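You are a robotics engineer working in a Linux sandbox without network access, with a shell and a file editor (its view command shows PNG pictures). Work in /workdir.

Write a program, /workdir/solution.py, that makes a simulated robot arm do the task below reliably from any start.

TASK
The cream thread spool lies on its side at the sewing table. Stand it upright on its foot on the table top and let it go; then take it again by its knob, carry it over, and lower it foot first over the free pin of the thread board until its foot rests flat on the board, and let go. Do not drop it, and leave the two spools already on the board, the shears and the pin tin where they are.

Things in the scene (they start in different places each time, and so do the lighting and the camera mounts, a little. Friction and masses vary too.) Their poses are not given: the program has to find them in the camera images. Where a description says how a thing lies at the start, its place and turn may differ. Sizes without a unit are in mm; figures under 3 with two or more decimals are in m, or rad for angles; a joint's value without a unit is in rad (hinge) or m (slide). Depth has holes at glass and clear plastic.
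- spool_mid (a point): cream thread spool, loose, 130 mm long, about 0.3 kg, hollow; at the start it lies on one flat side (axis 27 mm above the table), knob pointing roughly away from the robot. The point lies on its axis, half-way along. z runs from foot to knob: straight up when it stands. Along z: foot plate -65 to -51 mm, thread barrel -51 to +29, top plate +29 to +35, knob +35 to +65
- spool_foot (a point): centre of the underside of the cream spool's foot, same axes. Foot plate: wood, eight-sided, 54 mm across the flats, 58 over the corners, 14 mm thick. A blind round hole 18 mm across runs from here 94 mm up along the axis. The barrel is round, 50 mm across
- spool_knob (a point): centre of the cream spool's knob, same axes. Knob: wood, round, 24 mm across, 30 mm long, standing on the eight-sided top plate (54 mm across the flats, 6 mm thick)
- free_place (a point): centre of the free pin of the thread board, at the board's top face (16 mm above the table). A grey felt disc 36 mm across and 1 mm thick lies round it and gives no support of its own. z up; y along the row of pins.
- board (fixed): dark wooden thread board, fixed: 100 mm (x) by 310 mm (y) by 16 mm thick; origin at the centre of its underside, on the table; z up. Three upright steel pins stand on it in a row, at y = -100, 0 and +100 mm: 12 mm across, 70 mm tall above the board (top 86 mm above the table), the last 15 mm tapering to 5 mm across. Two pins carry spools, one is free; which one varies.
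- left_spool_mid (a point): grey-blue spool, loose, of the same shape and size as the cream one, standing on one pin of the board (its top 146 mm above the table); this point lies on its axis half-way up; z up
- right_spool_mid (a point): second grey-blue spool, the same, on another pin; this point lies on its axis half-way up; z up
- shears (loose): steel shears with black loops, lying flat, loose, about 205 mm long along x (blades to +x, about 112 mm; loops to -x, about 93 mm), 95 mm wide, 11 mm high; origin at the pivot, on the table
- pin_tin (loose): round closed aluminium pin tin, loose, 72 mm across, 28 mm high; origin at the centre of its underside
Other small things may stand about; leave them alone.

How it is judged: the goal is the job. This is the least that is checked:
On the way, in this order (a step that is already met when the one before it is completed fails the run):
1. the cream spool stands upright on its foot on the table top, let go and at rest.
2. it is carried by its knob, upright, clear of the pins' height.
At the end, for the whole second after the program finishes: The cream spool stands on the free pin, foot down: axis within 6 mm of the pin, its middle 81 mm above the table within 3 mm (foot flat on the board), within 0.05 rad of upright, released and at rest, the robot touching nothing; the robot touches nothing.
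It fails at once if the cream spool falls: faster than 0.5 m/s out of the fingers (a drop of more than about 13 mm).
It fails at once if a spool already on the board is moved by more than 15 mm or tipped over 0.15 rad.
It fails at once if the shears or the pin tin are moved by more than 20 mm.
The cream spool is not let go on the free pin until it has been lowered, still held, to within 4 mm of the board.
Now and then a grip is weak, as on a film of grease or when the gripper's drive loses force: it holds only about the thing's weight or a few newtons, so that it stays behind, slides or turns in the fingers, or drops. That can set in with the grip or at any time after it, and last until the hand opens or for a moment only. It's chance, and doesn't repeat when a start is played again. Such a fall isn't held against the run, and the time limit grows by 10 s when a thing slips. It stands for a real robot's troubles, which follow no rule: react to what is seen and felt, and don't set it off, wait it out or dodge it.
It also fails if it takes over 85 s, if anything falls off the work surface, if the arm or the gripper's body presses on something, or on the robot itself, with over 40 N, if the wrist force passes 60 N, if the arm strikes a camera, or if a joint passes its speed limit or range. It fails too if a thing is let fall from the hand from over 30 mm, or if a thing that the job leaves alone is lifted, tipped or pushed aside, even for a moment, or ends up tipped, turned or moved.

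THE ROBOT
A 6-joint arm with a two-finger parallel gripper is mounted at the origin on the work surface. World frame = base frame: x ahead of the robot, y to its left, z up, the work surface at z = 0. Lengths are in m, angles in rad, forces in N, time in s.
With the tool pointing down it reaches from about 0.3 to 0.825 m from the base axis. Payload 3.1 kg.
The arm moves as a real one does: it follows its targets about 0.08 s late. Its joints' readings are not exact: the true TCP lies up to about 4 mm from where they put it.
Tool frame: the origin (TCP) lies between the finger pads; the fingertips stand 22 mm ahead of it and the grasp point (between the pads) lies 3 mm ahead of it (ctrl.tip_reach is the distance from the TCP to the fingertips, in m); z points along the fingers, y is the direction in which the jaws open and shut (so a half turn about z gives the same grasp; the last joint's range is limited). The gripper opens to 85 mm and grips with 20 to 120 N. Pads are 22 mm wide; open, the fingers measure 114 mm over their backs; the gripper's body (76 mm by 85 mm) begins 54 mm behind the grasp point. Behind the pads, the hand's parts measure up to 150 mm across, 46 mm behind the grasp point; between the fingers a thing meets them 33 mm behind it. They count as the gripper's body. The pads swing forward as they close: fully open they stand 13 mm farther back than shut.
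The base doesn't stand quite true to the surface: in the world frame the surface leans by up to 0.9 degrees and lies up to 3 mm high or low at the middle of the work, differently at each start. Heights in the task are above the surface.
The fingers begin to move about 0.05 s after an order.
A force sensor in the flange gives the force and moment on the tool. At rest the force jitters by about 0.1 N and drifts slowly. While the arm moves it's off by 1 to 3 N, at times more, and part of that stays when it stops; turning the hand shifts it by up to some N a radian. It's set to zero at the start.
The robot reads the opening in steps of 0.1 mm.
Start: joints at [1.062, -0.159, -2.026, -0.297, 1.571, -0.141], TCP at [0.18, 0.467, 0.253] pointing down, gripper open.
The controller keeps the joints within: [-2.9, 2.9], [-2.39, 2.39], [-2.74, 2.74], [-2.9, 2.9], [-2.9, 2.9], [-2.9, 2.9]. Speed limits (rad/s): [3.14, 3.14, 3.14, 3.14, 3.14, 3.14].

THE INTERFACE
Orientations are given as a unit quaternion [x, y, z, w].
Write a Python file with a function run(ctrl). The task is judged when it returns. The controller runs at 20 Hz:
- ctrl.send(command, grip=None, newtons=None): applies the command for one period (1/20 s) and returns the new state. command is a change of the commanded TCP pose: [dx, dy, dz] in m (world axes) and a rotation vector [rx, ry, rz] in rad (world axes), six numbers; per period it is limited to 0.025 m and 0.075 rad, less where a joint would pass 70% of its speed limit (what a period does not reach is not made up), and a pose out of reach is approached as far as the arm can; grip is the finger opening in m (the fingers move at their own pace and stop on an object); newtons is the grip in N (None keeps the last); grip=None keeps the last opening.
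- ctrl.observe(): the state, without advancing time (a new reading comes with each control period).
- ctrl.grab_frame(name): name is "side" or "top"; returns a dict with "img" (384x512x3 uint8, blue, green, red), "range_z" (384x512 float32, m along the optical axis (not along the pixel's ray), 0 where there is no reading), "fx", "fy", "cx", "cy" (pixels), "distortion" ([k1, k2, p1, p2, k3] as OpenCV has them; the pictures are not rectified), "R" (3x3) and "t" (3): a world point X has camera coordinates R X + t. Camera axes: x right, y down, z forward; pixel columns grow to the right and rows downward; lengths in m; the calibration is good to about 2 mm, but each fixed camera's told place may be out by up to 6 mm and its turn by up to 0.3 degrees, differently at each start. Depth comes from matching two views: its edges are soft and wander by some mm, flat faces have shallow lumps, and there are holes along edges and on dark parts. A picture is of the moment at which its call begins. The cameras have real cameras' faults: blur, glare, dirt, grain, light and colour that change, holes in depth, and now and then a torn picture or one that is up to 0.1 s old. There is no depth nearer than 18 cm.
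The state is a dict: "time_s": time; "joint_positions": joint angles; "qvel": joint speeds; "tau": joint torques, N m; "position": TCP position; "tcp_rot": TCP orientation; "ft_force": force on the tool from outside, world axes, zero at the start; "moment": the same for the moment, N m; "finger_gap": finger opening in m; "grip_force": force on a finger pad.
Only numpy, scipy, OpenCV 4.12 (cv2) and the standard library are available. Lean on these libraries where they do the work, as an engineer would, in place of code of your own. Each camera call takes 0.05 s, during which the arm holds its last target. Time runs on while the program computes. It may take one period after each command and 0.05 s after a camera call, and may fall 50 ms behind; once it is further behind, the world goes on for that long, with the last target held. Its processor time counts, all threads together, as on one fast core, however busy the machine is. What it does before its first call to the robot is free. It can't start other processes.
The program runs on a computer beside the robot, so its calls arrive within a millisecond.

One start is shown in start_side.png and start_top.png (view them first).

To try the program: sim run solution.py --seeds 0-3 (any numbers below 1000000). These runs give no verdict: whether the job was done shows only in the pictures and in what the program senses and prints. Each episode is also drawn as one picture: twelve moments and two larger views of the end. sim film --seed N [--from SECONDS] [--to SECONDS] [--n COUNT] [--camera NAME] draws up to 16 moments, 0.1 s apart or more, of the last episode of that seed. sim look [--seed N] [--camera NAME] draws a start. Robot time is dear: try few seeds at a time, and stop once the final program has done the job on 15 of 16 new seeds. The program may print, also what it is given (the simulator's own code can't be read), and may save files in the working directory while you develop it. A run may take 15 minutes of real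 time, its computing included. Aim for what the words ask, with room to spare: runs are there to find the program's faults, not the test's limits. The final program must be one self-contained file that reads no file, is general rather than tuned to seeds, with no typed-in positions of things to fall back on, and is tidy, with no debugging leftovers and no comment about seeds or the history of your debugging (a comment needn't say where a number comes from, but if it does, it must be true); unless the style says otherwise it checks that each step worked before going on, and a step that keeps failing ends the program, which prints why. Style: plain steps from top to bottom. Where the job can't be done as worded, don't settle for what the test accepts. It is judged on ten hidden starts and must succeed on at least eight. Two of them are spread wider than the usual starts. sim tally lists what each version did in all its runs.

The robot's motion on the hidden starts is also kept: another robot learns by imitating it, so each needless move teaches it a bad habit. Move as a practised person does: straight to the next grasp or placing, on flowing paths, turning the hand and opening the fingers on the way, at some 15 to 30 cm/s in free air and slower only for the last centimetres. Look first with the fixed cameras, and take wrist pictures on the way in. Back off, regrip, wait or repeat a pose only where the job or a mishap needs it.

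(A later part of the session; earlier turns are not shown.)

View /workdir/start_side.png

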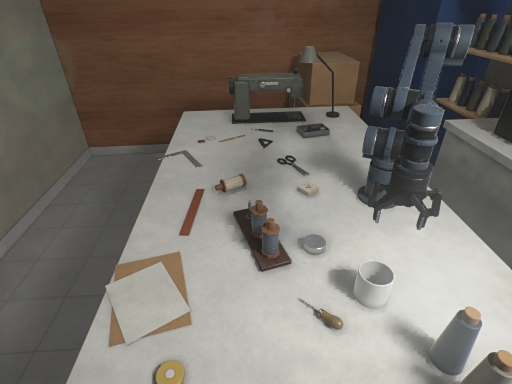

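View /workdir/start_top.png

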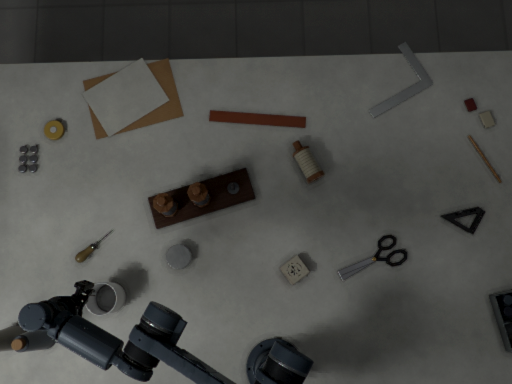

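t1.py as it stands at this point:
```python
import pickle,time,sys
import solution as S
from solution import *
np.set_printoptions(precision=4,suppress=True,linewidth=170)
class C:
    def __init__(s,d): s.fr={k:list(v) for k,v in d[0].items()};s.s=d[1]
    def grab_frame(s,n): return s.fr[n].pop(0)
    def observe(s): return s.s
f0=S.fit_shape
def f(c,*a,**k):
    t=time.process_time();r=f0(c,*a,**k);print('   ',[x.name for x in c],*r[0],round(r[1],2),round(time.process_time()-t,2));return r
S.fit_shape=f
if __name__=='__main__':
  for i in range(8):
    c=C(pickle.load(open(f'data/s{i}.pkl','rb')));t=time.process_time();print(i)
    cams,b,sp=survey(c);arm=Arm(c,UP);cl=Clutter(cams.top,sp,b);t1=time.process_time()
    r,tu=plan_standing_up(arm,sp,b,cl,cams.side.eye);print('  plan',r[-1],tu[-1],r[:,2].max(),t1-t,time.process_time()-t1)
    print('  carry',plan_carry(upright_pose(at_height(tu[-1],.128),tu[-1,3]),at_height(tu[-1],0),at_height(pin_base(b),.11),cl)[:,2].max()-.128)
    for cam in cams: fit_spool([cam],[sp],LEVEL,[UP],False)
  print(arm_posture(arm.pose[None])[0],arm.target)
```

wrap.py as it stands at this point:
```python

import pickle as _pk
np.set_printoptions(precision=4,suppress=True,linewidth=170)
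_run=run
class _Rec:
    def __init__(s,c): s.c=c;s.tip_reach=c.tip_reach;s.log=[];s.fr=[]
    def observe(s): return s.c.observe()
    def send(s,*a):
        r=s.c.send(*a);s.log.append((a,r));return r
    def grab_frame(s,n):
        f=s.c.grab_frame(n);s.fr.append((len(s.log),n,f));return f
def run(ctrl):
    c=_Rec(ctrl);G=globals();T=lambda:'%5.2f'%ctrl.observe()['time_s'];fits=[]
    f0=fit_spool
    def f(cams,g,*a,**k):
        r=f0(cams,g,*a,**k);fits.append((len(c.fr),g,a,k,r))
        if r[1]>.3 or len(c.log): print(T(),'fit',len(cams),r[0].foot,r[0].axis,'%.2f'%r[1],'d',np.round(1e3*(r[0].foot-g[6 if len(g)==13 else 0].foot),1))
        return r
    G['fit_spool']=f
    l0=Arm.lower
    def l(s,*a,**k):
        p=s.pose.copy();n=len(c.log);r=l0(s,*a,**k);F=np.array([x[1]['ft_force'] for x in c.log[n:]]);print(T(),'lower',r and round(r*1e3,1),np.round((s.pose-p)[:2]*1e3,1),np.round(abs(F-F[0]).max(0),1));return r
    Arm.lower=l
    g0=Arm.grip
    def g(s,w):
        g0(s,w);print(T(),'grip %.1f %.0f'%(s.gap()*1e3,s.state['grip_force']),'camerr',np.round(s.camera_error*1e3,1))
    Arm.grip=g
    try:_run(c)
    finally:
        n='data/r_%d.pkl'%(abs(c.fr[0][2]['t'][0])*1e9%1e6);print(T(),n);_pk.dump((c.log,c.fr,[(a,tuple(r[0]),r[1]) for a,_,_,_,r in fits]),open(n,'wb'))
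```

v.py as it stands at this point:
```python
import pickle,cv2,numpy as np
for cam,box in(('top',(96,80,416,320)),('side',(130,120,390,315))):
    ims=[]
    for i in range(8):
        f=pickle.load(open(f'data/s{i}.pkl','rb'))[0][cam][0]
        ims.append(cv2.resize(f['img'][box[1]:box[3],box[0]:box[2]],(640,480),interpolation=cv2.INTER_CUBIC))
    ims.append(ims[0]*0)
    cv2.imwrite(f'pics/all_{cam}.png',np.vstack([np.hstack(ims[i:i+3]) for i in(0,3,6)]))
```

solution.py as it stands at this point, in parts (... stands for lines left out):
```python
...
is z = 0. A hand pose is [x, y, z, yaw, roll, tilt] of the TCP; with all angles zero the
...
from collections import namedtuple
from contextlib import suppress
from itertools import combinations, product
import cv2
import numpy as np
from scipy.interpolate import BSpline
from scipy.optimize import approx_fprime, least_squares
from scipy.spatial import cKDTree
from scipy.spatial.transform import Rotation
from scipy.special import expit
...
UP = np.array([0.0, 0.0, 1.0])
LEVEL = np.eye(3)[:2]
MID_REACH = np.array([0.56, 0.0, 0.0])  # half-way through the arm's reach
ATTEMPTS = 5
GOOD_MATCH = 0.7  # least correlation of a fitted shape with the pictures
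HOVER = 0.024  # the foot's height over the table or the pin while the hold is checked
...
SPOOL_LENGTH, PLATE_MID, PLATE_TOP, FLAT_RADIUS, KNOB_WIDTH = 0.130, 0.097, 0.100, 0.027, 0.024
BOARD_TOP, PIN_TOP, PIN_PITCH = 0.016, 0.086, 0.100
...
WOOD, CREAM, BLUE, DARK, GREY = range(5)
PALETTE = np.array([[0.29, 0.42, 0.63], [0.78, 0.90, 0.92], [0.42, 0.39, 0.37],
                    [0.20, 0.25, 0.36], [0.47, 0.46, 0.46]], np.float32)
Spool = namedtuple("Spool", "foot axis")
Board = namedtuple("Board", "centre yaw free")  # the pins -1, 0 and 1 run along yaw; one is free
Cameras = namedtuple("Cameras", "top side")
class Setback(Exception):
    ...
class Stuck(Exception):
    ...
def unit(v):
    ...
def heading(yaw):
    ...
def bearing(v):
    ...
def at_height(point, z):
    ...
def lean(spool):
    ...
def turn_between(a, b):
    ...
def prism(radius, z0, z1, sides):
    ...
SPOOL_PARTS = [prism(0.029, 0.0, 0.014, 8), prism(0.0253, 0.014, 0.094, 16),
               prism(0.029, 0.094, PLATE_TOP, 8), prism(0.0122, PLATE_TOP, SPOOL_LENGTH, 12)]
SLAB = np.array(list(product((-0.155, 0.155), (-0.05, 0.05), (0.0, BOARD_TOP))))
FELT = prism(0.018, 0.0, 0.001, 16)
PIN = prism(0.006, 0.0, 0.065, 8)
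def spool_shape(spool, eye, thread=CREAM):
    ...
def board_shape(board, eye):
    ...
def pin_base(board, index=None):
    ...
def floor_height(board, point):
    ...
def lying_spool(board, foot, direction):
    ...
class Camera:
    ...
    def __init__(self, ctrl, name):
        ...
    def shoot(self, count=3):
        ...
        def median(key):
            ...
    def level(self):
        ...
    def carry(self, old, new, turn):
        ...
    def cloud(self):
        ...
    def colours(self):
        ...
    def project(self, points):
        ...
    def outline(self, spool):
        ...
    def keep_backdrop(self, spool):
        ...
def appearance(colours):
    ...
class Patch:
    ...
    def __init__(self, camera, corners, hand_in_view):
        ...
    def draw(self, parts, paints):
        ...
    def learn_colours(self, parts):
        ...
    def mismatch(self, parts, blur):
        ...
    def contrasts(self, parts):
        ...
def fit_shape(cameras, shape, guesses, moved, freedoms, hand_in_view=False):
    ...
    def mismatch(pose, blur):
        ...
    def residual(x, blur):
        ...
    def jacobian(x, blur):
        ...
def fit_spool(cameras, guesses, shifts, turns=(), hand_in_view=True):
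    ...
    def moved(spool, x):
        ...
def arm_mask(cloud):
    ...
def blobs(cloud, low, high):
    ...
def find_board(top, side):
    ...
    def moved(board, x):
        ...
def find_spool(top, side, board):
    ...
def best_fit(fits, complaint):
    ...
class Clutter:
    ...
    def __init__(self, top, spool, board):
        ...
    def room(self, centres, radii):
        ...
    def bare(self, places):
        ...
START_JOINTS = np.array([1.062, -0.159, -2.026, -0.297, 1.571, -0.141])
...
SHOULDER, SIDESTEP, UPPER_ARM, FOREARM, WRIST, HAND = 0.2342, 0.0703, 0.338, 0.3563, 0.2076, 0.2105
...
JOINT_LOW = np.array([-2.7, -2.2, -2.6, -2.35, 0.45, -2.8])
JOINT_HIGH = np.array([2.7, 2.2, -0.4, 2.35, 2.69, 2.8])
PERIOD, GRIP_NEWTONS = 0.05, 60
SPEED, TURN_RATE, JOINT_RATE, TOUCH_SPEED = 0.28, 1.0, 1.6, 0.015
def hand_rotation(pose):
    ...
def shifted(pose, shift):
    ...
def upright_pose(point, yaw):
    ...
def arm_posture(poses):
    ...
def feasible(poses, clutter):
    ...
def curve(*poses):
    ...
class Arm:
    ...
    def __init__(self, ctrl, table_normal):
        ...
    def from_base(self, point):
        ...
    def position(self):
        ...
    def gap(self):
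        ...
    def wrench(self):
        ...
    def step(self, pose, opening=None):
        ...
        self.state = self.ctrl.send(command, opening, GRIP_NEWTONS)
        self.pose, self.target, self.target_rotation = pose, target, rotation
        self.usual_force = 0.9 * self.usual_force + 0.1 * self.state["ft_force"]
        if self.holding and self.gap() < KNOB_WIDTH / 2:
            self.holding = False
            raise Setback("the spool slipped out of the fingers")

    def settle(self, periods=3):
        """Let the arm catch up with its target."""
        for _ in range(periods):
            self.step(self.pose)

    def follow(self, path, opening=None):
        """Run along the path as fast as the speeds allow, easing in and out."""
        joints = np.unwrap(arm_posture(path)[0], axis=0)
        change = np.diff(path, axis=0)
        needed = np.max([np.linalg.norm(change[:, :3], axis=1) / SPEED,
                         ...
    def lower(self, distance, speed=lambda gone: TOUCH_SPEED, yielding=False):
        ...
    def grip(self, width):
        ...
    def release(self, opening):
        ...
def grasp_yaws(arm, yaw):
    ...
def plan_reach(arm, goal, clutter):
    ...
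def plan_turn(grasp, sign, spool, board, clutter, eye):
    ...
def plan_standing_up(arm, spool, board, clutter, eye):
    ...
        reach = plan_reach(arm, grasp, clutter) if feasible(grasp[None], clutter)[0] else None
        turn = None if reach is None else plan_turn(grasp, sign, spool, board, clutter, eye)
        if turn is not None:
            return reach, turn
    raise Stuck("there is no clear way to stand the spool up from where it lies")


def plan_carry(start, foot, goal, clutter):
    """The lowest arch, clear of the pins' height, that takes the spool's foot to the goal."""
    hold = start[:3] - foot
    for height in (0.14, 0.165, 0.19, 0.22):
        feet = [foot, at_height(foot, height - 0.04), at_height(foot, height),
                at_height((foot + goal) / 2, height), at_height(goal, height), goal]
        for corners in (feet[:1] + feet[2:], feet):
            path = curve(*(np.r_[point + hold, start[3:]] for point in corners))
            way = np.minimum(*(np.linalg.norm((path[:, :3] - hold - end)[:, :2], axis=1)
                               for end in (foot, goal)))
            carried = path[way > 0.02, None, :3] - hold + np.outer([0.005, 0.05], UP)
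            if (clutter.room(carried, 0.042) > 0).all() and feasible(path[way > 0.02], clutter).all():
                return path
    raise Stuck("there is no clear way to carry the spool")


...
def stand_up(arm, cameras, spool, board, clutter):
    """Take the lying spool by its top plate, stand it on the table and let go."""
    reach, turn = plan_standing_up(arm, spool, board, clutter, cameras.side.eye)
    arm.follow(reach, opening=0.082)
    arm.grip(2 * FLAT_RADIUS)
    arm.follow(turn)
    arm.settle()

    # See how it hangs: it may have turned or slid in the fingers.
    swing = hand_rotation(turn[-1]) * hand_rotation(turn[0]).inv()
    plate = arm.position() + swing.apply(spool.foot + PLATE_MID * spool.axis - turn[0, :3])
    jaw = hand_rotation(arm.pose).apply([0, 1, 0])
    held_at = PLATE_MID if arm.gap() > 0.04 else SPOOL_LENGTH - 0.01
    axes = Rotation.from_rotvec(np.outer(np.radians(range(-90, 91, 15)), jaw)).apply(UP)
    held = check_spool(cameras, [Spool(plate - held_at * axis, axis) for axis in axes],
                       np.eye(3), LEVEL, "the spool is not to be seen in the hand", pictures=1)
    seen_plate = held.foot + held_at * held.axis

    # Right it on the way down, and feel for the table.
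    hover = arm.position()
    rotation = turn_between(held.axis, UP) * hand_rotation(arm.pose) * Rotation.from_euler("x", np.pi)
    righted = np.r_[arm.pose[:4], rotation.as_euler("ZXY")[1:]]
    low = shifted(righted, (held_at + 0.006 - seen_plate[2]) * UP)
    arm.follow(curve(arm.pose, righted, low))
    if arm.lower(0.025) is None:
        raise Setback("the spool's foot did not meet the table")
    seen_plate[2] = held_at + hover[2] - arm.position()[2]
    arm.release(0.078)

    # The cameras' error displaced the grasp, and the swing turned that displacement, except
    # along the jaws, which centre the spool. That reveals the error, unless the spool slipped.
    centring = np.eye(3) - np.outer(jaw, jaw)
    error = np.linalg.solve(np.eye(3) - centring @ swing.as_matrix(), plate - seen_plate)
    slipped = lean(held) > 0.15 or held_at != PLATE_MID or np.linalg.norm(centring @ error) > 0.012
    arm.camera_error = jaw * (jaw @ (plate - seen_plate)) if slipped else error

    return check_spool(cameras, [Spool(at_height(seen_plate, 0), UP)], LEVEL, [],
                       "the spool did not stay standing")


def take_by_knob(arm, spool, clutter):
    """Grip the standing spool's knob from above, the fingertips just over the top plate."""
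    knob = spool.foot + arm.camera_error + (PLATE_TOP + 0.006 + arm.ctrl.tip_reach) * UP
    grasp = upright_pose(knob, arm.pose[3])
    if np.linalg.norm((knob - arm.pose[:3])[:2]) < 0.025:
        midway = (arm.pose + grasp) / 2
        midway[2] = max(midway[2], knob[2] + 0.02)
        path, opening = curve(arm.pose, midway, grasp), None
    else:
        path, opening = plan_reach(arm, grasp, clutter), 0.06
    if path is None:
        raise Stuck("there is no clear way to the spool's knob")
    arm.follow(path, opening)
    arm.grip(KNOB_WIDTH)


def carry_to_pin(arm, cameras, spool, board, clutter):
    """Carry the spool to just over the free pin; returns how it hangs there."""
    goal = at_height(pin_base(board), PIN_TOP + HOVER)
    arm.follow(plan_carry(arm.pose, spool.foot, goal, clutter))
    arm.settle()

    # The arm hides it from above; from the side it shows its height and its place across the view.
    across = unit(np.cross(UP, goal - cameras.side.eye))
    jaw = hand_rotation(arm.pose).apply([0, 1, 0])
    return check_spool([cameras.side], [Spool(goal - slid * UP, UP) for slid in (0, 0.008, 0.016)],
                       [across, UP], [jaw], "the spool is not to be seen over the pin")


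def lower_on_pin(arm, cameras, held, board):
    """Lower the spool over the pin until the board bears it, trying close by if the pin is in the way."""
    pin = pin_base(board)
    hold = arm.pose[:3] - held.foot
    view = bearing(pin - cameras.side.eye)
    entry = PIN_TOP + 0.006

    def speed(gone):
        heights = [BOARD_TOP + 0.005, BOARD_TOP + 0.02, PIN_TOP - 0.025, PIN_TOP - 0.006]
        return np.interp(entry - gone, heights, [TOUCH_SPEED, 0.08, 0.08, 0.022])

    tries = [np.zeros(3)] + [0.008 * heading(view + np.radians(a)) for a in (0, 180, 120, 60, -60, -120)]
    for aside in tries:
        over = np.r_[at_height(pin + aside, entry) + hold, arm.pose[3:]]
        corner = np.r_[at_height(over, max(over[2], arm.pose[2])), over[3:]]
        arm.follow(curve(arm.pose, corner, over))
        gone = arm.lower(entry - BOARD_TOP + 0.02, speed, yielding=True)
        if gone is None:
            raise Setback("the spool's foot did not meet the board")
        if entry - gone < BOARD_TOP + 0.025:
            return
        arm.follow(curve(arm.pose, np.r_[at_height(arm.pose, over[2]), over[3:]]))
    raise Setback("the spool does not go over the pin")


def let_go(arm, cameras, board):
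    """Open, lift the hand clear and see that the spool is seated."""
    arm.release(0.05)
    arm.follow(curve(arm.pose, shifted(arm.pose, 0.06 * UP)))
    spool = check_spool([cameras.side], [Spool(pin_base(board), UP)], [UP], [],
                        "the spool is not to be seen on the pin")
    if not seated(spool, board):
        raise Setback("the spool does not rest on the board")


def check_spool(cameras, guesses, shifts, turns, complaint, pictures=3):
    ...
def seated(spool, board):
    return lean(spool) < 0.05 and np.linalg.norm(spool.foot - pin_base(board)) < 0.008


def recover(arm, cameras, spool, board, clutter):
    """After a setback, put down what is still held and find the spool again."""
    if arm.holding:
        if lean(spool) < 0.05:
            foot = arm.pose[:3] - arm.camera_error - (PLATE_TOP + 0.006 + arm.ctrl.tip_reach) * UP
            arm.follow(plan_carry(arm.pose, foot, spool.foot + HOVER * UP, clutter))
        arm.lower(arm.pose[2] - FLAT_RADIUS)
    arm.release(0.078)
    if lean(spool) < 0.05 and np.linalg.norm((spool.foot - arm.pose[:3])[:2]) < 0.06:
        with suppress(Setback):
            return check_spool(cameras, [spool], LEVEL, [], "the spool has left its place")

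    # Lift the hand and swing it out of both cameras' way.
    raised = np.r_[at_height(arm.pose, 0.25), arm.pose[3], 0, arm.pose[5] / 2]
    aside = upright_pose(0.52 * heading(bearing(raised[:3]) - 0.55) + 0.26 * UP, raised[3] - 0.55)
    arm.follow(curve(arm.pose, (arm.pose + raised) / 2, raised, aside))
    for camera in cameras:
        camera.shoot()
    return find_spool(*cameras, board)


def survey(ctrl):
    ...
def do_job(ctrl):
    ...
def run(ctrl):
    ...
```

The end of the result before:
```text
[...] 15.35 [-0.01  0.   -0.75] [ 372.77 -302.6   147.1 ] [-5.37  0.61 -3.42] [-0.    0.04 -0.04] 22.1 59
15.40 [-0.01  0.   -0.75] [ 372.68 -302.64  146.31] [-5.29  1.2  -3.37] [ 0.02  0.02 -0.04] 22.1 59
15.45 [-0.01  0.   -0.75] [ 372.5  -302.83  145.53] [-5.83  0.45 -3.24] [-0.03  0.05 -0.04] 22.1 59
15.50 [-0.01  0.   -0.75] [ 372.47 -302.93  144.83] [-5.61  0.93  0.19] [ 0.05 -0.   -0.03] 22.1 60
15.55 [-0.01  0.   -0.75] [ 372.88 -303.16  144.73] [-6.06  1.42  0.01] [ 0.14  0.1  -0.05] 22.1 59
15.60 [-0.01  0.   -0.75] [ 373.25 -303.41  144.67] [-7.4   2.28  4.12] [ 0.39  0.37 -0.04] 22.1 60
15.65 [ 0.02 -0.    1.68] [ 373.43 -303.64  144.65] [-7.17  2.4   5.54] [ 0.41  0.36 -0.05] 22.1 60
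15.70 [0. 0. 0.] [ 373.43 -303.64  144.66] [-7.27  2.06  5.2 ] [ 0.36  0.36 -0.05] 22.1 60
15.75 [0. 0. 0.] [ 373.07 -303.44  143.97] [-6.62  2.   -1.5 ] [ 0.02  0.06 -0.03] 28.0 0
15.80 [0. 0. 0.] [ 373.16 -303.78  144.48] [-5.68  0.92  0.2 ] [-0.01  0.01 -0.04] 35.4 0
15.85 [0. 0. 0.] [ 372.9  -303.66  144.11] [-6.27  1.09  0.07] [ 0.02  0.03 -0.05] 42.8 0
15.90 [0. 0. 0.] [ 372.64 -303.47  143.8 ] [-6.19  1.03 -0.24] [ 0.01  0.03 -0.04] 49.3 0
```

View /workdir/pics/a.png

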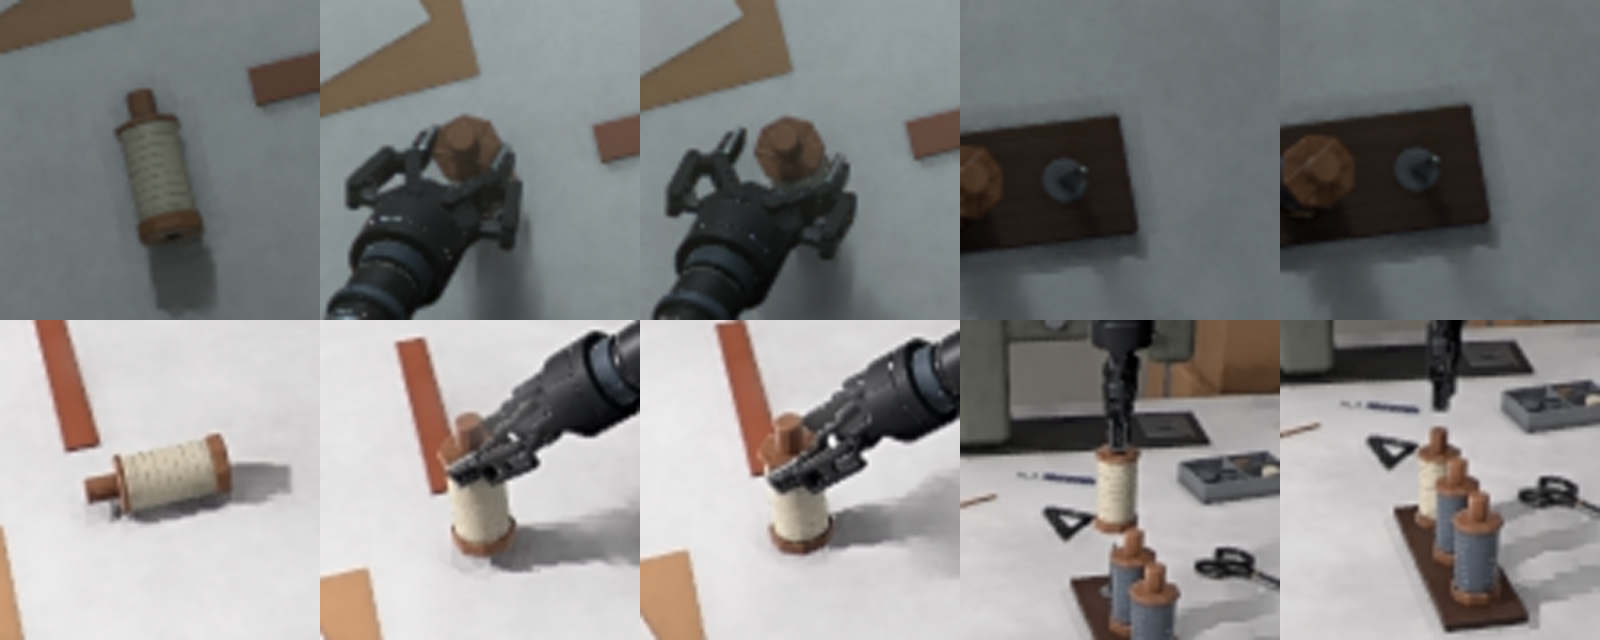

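```bash
cd /workdir; cat > ed.py <<'E'
def edit(*pairs):
    s=open('solution.py').read()
    for a,b in pairs:
        assert s.count(a)==1,(s.count(a),a)
        s=s.replace(a,b)
    open('solution.py','w').write(s)
E
python3 - <<'E'
from ed import edit
edit(('''    def settle(self, periods=3):
        """Let the arm catch up with its target."""
        for _ in range(periods):
            self.step(self.pose)
''','''    def settle(self):
        """Let the arm catch up with its target."""
        for _ in range(10):
            before = self.position()
            self.step(self.pose)
            if (np.linalg.norm(self.position() - self.pose[:3]) < 0.0015
                    and np.linalg.norm(self.position() - before) < 0.0006):
                break
'''),
('''    arm.follow(reach, opening=0.082)
''','''    arm.follow(reach, opening=0.082)
    arm.settle()
'''),
('''    rotation = turn_between(held.axis, UP) * hand_rotation(arm.pose) * Rotation.from_euler("x", np.pi)
    righted = np.r_[arm.pose[:4], rotation.as_euler("ZXY")[1:]]
    low = shifted(righted, (held_at + 0.006 - seen_plate[2]) * UP)
''','''    righted, foot = righting(arm, held)
    low = shifted(righted, (0.006 - foot[2]) * UP)
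    if lean(held) > 0.1 and not feasible(low[None], clutter)[0]:
        raise Setback("the spool has turned in the fingers and cannot be righted")
'''),
('''def plan_carry(''','''def righting(arm, held):
    """The turn of the hand that sets the held spool upright, and where its foot then is."""
    turn, tcp = turn_between(held.axis, UP), arm.position()
    rotation = turn * hand_rotation(arm.pose) * Rotation.from_euler("x", np.pi)
    return np.r_[arm.pose[:4], rotation.as_euler("ZXY")[1:]], arm.pose[:3] + turn.apply(held.foot - tcp)


def plan_carry('''),
('''    hold = arm.pose[:3] - held.foot
''','''    righted, foot = righting(arm, held if lean(held) > 0.03 else Spool(held.foot, UP))
'''),
('''        over = np.r_[at_height(pin + aside, entry) + hold, arm.pose[3:]]
''','''        over = shifted(righted, at_height(pin + aside, entry) - foot)
'''),
('''    across = unit(np.cross(UP, goal - cameras.side.eye))
''','''    foot = goal + arm.position() - arm.pose[:3]
    across = unit(np.cross(UP, foot - cameras.side.eye))
'''),
('Spool(goal - slid','Spool(foot - slid'),
('''        raise Setback("the spool does not rest on the board")
''','''        raise Setback("the spool does not rest on the board")
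    return spool
'''),
('''    return lean(spool) < 0.05 and np.linalg.norm(spool.foot - pin_base(board)) < 0.008
''','''    return lean(spool) < 0.05 and apart(spool.foot, pin_base(board)) < 0.008 and spool.foot[2] < BOARD_TOP + 0.005
'''),
('''def lean(''','''def apart(a, b):
    """Level distance between points or poses."""
    return np.linalg.norm(a[..., :2] - b[..., :2], axis=-1)


def lean('''),
('np.linalg.norm((knob - arm.pose[:3])[:2])','apart(knob, arm.pose)'),
('''    if lean(spool) < 0.05 and np.linalg.norm((spool.foot - arm.pose[:3])[:2]) < 0.06:
        with suppress(Setback):
''','''    with suppress(Setback):
        if apart(pin_base(board), arm.pose) < 0.025:
            return let_go(arm, cameras, board)
        if lean(spool) < 0.05 and apart(spool.foot, arm.pose) < 0.06:
'''),
('''        feet = [foot, at_height(foot, height - 0.04), at_height(foot, height),
                at_height((foot + goal) / 2, height), at_height(goal, height), goal]
        for corners in (feet[:1] + feet[2:], feet):
            path = curve(*(np.r_[point + hold, start[3:]] for point in corners))
            way = np.minimum(*(np.linalg.norm((path[:, :3] - hold - end)[:, :2], axis=1)
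                               for end in (foot, goal)))
            carried = path[way > 0.02, None, :3] - hold + np.outer([0.005, 0.05], UP)
            if (clutter.room(carried, 0.042) > 0).all() and feasible(path[way > 0.02], clutter).all():
                return path
''','''        feet = curve(foot, at_height(foot, height), at_height((foot + goal) / 2, height),
                     at_height(goal, height), goal)
        path = start + np.c_[feet - foot, np.zeros_like(feet)]
        between = (apart(feet, foot) > 0.02) & (apart(feet, goal) > 0.02)
        carried = feet[between, None] + np.outer([0.005, 0.05], UP)
        if (clutter.room(carried, 0.045) > 0).all() and feasible(path, clutter)[between].all():
            return path
'''),
('''    hold = start[:3] - foot
''',''),
('(0.14, 0.165, 0.19, 0.22)','(0.14, 0.165, 0.19, 0.22, 0.26)'),
)
s=open('wrap.py').read()
s=s.replace("    try:_run(c)","""    s0=Arm.step;w=[]
    def st(s,*a):
        if s.holding and s.state['grip_force']<45: w.append((round(s.state['time_s'],2),round(s.state['grip_force']),round(s.gap()*1e3,1)))
        s0(s,*a)
    Arm.step=st
    try:_run(c)""").replace("print(T(),n)","print(T(),n,len(w),w[::max(1,len(w)//8)])")
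open('wrap.py','w').write(s)
E
cat > t2.py <<'E'
from t1 import *
S.fit_shape=f0
rng=np.random.default_rng(0)
for i in range(8):
    c=C(pickle.load(open(f'data/s{i}.pkl','rb')))
    cams,b,sp=survey(c);arm=Arm(c,UP);cl=Clutter(cams.top,sp,b);p0=arm.pose
    for mode in(0,1):
      n=0;tm=0;bad=[]
      while n<25:
        m=np.array([rng.uniform(.38,.7),rng.uniform(-.36,.36),.027]);yaw=rng.uniform(-1,1)*(.8,np.pi)[mode];a=heading(yaw)
        if cl.covered.query([at_height(m+k*a,0) for k in(-.05,0,.05)])[0].min()<.05 or min(apart(m,pin_base(b,k)) for k in(-1,0,1))<.15: continue
        n+=1;arm.pose=upright_pose(.52*heading(bearing(m)-.55)+.26*UP,-.5) if mode else p0;t=time.process_time()
        try:
            r,tu=plan_standing_up(arm,Spool(m-.065*a,a),b,cl,cams.side.eye)
            plan_carry(upright_pose(at_height(tu[-1],.128),tu[-1,3]),at_height(tu[-1],0),at_height(pin_base(b),.11),cl)
        except Stuck as e: bad.append('r%.2f a%.0f d%.2f %s'%(np.hypot(*m[:2]),np.degrees(yaw-bearing(m)),min(apart(m,pin_base(b,k)) for k in(-1,0,1)),str(e)[25:30]))
        tm=max(tm,time.process_time()-t)
      print(i,mode,round(tm,2),bad)
E
export OMP_NUM_THREADS=1 OPENBLAS_NUM_THREADS=1; python3 t2.py; cat solution.py wrap.py > dev.py; sim run dev.py --seeds 2-9
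```

```text
0 0 0.02 []
0 1 0.02 ['r0.44 a-147 d0.29 stand', 'r0.41 a-117 d0.20 stand']
1 0 0.02 ['r0.55 a-37 d0.20 carry', 'r0.55 a-67 d0.43 carry', 'r0.72 a-65 d0.49 carry', 'r0.59 a-49 d0.38 carry']
1 1 0.03 ['r0.62 a173 d0.23 stand', 'r0.61 a181 d0.27 stand', 'r0.59 a123 d0.18 stand']
2 0 0.02 []
2 1 0.02 []
3 0 0.02 []
3 1 0.03 ['r0.47 a154 d0.49 stand', 'r0.44 a-131 d0.24 stand']
4 0 0.02 []
4 1 0.03 ['r0.42 a-161 d0.18 stand', 'r0.41 a153 d0.16 stand', 'r0.41 a-192 d0.16 stand', 'r0.42 a-119 d0.16 stand']
5 0 0.02 []
5 1 0.02 []
6 0 0.02 []
6 1 0.02 []
7 0 0.01 ['r0.61 a-68 d0.56 carry', 'r0.65 a-71 d0.52 carry', 'r0.61 a-37 d0.27 carry', 'r0.46 a-57 d0.36 carry']
7 1 0.03 ['r0.39 a-111 d0.30 stand', 'r0.39 a159 d0.26 stand', 'r0.42 a160 d0.21 stand', 'r0.41 a110 d0.40 stand']
seed 2: ran (18.62 s, 0.42 s of it while the program computed)
  peaks (forces smoothed over 0.04 s; joint_speed as a share of its limit): {'wrist_N': 5.04, 'joint_speed': 0.52}
  printed:
     0.57 fit 2 [ 0.5811 -0.158   0.027 ] [ 0.8732 -0.4873  0.    ] 0.93 d [-93.8  57.4   0. ]
     5.27 grip 51.9 63 camerr [0. 0. 0.]
     8.02 fit 2 [ 0.6772 -0.1238  0.0143] [0.0157 0.0943 0.9954] 0.88 d [ 9.4 -8.4 -9.8]
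     9.07 lower 8.1 [0. 0.] [2.  1.4 6.6]
     9.62 fit 2 [ 0.6744 -0.1105  0.    ] [0. 0. 1.] 0.89 d [-4.3  4.2  0. ]
    11.52 grip 21.9 59 camerr [-10.5  -1.2  -0.6]
    13.82 fit 1 [0.499  0.1062 0.108 ] [-0.0045  0.0044  1.    ] 0.98 d [ 1.  -0.3 -3.4]
    16.37 lower 79.0 [0. 0.] [3.5 1.  8.3]
    17.32 fit 1 [0.4976 0.1066 0.0121] [0. 0. 1.] 0.98 d [ 0.   0.  -3.9]
    The cream spool stands on the free pin.
    17.32 data/r_909903.pkl 0 []
seed 3: ran (17.67 s, 0.47 s of it while the program computed)
  peaks (forces smoothed over 0.04 s; joint_speed as a share of its limit): {'wrist_N': 5.17, 'joint_speed': 0.52}
  printed:
     0.60 fit 2 [ 0.418  -0.1287  0.027 ] [0.8653 0.5012 0.    ] 0.94 d [-90.7 -49.1   0. ]
     4.26 grip 52.4 62 camerr [0. 0. 0.]
     6.72 fit 2 [ 0.5024 -0.0722  0.0252] [ 0.071  -0.1119  0.9912] 0.94 d [-2.6  6.8  0.6]
     7.67 lower 4.1 [0. 0.] [0.8 0.4 9.1]
     8.22 fit 2 [ 0.5088 -0.0837  0.    ] [0. 0. 1.] 0.97 d [-0.5 -0.7  0. ]
    10.12 grip 21.9 59 camerr [-4.1  4.2 -0.1]
    12.93 fit 1 [0.4911 0.3095 0.1085] [0.0014 0.0008 1.    ] 0.94 d [ 0.2 -0.1 -2.5]
    15.43 lower 77.0 [0. 0.] [1.5 1.1 7.5]
    16.38 fit 1 [0.4907 0.3091 0.0133] [0. 0. 1.] 0.97 d [ 0.   0.  -2.7]
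    The cream spool stands on the free pin.
    16.38 data/r_952859.pkl 0 []
seed 4: ran (19.72 s, 0.52 s of it while the program computed)
  peaks (forces smoothed over 0.04 s; joint_speed as a share of its limit): {'wrist_N': 4.47, 'joint_speed': 0.53}
  printed:
     0.63 fit 2 [ 0.4815 -0.2869  0.027 ] [ 0.942  -0.3357  0.    ] 0.93 d [-95.6  35.9   0. ]
     5.53 grip 52.5 63 camerr [0. 0. 0.]
     8.17 fit 2 [ 0.5728 -0.3177  0.0216] [-0.0166 -0.025   0.9995] 0.92 d [-1.7  1.4 -1.6]
     9.12 lower 6.4 [0. 0.] [1.  0.7 8.6]
     9.67 fit 2 [ 0.5702 -0.3228  0.    ] [0. 0. 1.] 0.94 d [-1.  -2.7  0. ]
    11.57 grip 22.1 59 camerr [1.5 1.6 2. ]
    15.07 fit 1 [0.6138 0.2102 0.1109] [-0.0221  0.0079  0.9997] 0.92 d [ 4.4 -0.4  0.4]
    17.47 lower 75.8 [0. 0.] [2.  1.  6.2]
    18.42 fit 1 [0.6095 0.2093 0.0143] [0. 0. 1.] 0.97 d [ 0.   0.  -1.7]
    The cream spool stands on the free pin.
    18.42 data/r_39173.pkl 0 []
seed 5: ran (20.04 s, 0.44 s of it while the program computed)
  peaks (forces smoothed over 0.04 s; joint_speed as a share of its limit): {'wrist_N': 5.43, 'joint_speed': 0.51}
  printed:
     0.57 fit 2 [ 0.5085 -0.2854  0.027 ] [ 0.9258 -0.378   0.    ] 0.90 d [-95.3  38.7   0. ]
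     5.52 grip 52.4 63 camerr [0. 0. 0.]
     8.14 fit 2 [ 0.6019 -0.3282  0.0241] [0.0018 0.0553 0.9985] 0.95 d [ 0.8 -6.6 -0.1]
     9.24 lower 7.7 [0. 0.] [0.8 1.2 9.2]
     9.79 fit 2 [ 0.601  -0.3201  0.    ] [0. 0. 1.] 0.95 d [-1.   2.8  0. ]
    11.74 grip 22.1 59 camerr [ 0.3  0.7 -1.3]
    15.29 fit 1 [0.4947 0.2619 0.1104] [-0.0027  0.0011  1.    ] 0.92 d [ 3.4 -0.3 -0.7]
    17.79 lower 77.4 [0. 0.] [2.  1.4 6.1]
    18.74 fit 1 [0.4911 0.2616 0.0148] [0. 0. 1.] 0.96 d [ 0.   0.  -1.2]
    The cream spool stands on the free pin.
    18.74 data/r_298419.pkl 0 []
seed 6: ran (18.34 s, 0.54 s of it while the program computed)
  peaks (forces smoothed over 0.04 s; joint_speed as a share of its limit): {'wrist_N': 5.46, 'joint_speed': 0.52}
  printed:
     0.59 fit 2 [ 0.4988 -0.2183  0.027 ] [0.9837 0.1797 0.    ] 0.94 d [-106.9  -23.2    0. ]
     5.22 grip 52.4 63 camerr [0. 0. 0.]
     7.79 fit 2 [ 0.5968 -0.2052  0.0232] [-0.0002 -0.0089  1.    ] 0.92 d [ 0.  -3.7 -1.6]
     8.64 lower 4.8 [0. 0.] [1.2 1.4 8.6]
     9.19 fit 2 [ 0.5971 -0.2067  0.    ] [0. 0. 1.] 0.94 d [ 0.3 -0.6  0. ]
    10.99 grip 21.9 59 camerr [-1.7  4.3  1.8]
    13.59 fit 1 [0.4341 0.1741 0.1095] [0.0189 0.0035 0.9998] 0.94 d [-1.8 -0.1 -1.4]
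    16.09 lower 76.2 [-0.1  0. ] [1.7 1.1 9.2]
    17.04 fit 1 [0.4357 0.1742 0.0139] [0. 0. 1.] 0.96 d [ 0.   0.  -2.1]
    The cream spool stands on the free pin.
    17.04 data/r_450493.pkl 0 []
seed 7: ran (16.87 s, 0.38 s of it while the program computed)
  peaks (forces smoothed over 0.04 s; joint_speed as a share of its limit): {'wrist_N': 5.62, 'joint_speed': 0.52}
  printed:
     0.58 fit 2 [0.4174 0.204  0.027 ] [ 1.     -0.0091  0.    ] 0.89 d [-106.1    1.4    0. ]
     3.38 grip 52.4 63 camerr [0. 0. 0.]
     5.88 fit 2 [0.5209 0.2026 0.0186] [-0.0146 -0.0046  0.9999] 0.93 d [ 3.8 -1.4 -5.2]
     6.67 lower 6.4 [0. 0.] [0.5 0.9 5.4]
     7.22 fit 2 [0.517  0.2017 0.    ] [0. 0. 1.] 0.94 d [-2.5 -0.5  0. ]
     9.18 grip 22.1 59 camerr [-3.6  1.9  1.2]
    12.18 fit 1 [ 0.558  -0.2958  0.1121] [ 0.0081 -0.0001  1.    ] 0.95 d [0.4 0.  1.2]
    14.62 lower 75.2 [-0.  0.] [2.4 1.5 8. ]
    15.57 fit 1 [ 0.5577 -0.295   0.0171] [0. 0. 1.] 0.96 d [0.  0.  1.1]
    The cream spool stands on the free pin.
    15.57 data/r_613393.pkl 0 []
seed 8: ran (19.29 s, 0.49 s of it while the program computed)
  peaks (forces smoothed over 0.04 s; joint_speed as a share of its limit): {'wrist_N': 5.06, 'joint_speed': 0.5}
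  printed:
     0.62 fit 2 [ 0.4941 -0.193   0.027 ] [0.9771 0.2126 0.    ] 0.89 d [-99.3 -26.2   0. ]
     5.06 grip 52.4 63 camerr [0. 0. 0.]
     7.64 fit 2 [ 0.5923 -0.18    0.0264] [0.0028 0.0049 1.    ] 0.94 d [ 0.7 -7.4  1.6]
     8.49 lower 4.8 [0. 0.] [1.4 1.5 8.5]
     9.04 fit 2 [ 0.5916 -0.177   0.    ] [0. 0. 1.] 0.92 d [-1.   2.6  0. ]
    10.89 grip 21.9 59 camerr [-1.1  6.9  0.1]
    14.44 fit 1 [0.3686 0.3236 0.1082] [0.01   0.0022 0.9999] 0.95 d [ 1.2 -0.7 -2.2]
    17.04 lower 78.0 [ 0. -0.] [1.7 1.6 8.7]
    17.99 fit 1 [0.3681 0.3231 0.0123] [0. 0. 1.] 0.96 d [ 0.   0.  -3.7]
    The cream spool stands on the free pin.
    17.99 data/r_830460.pkl 0 []
seed 9: ran (18.72 s, 0.42 s of it while the program computed)
  peaks (forces smoothed over 0.04 s; joint_speed as a share of its limit): {'wrist_N': 6.69, 'joint_speed': 0.52}
  printed:
     0.54 fit 2 [0.5743 0.1416 0.027 ] [0.9998 0.0187 0.    ] 0.87 d [-105.8    1.8    0. ]
     4.43 grip 51.8 62 camerr [0. 0. 0.]
     7.07 fit 2 [0.6792 0.1463 0.0167] [0.0241 0.0661 0.9975] 0.92 d [ 6.6  2.3 -6.2]
     7.92 lower 3.4 [0. 0.] [1.  1.1 8. ]
     8.47 fit 2 [0.6835 0.1525 0.    ] [0. 0. 1.] 0.94 d [ 1.9 -0.2  0. ]
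    10.47 grip 21.9 59 camerr [-8.5 -8.7 -0.5]
    13.82 fit 1 [ 0.4516 -0.3036  0.1061] [0.0081 0.0002 1.    ] 0.96 d [ 2.8 -0.3 -4.2]
    16.47 lower 79.2 [0. 0.] [1.5 2.  8.4]
    17.42 fit 1 [ 0.4494 -0.3021  0.0122] [0. 0. 1.] 0.96 d [ 0.   0.  -3.8]
    The cream spool stands on the free pin.
    17.42 data/r_554931.pkl 0 []
seed 2 drawn, picture: /workdir/pics/film_19_2.png
seed 3 drawn, picture: /workdir/pics/film_19_3.png
seed 4 drawn, picture: /workdir/pics/film_19_4.png
seed 5 drawn, picture: /workdir/pics/film_19_5.png
seed 6 drawn, picture: /workdir/pics/film_19_6.png
seed 7 drawn, picture: /workdir/pics/film_19_7.png
seed 8 drawn, picture: /workdir/pics/film_19_8.png
seed 9 drawn, picture: /workdir/pics/film_19_9.png
8 run
```

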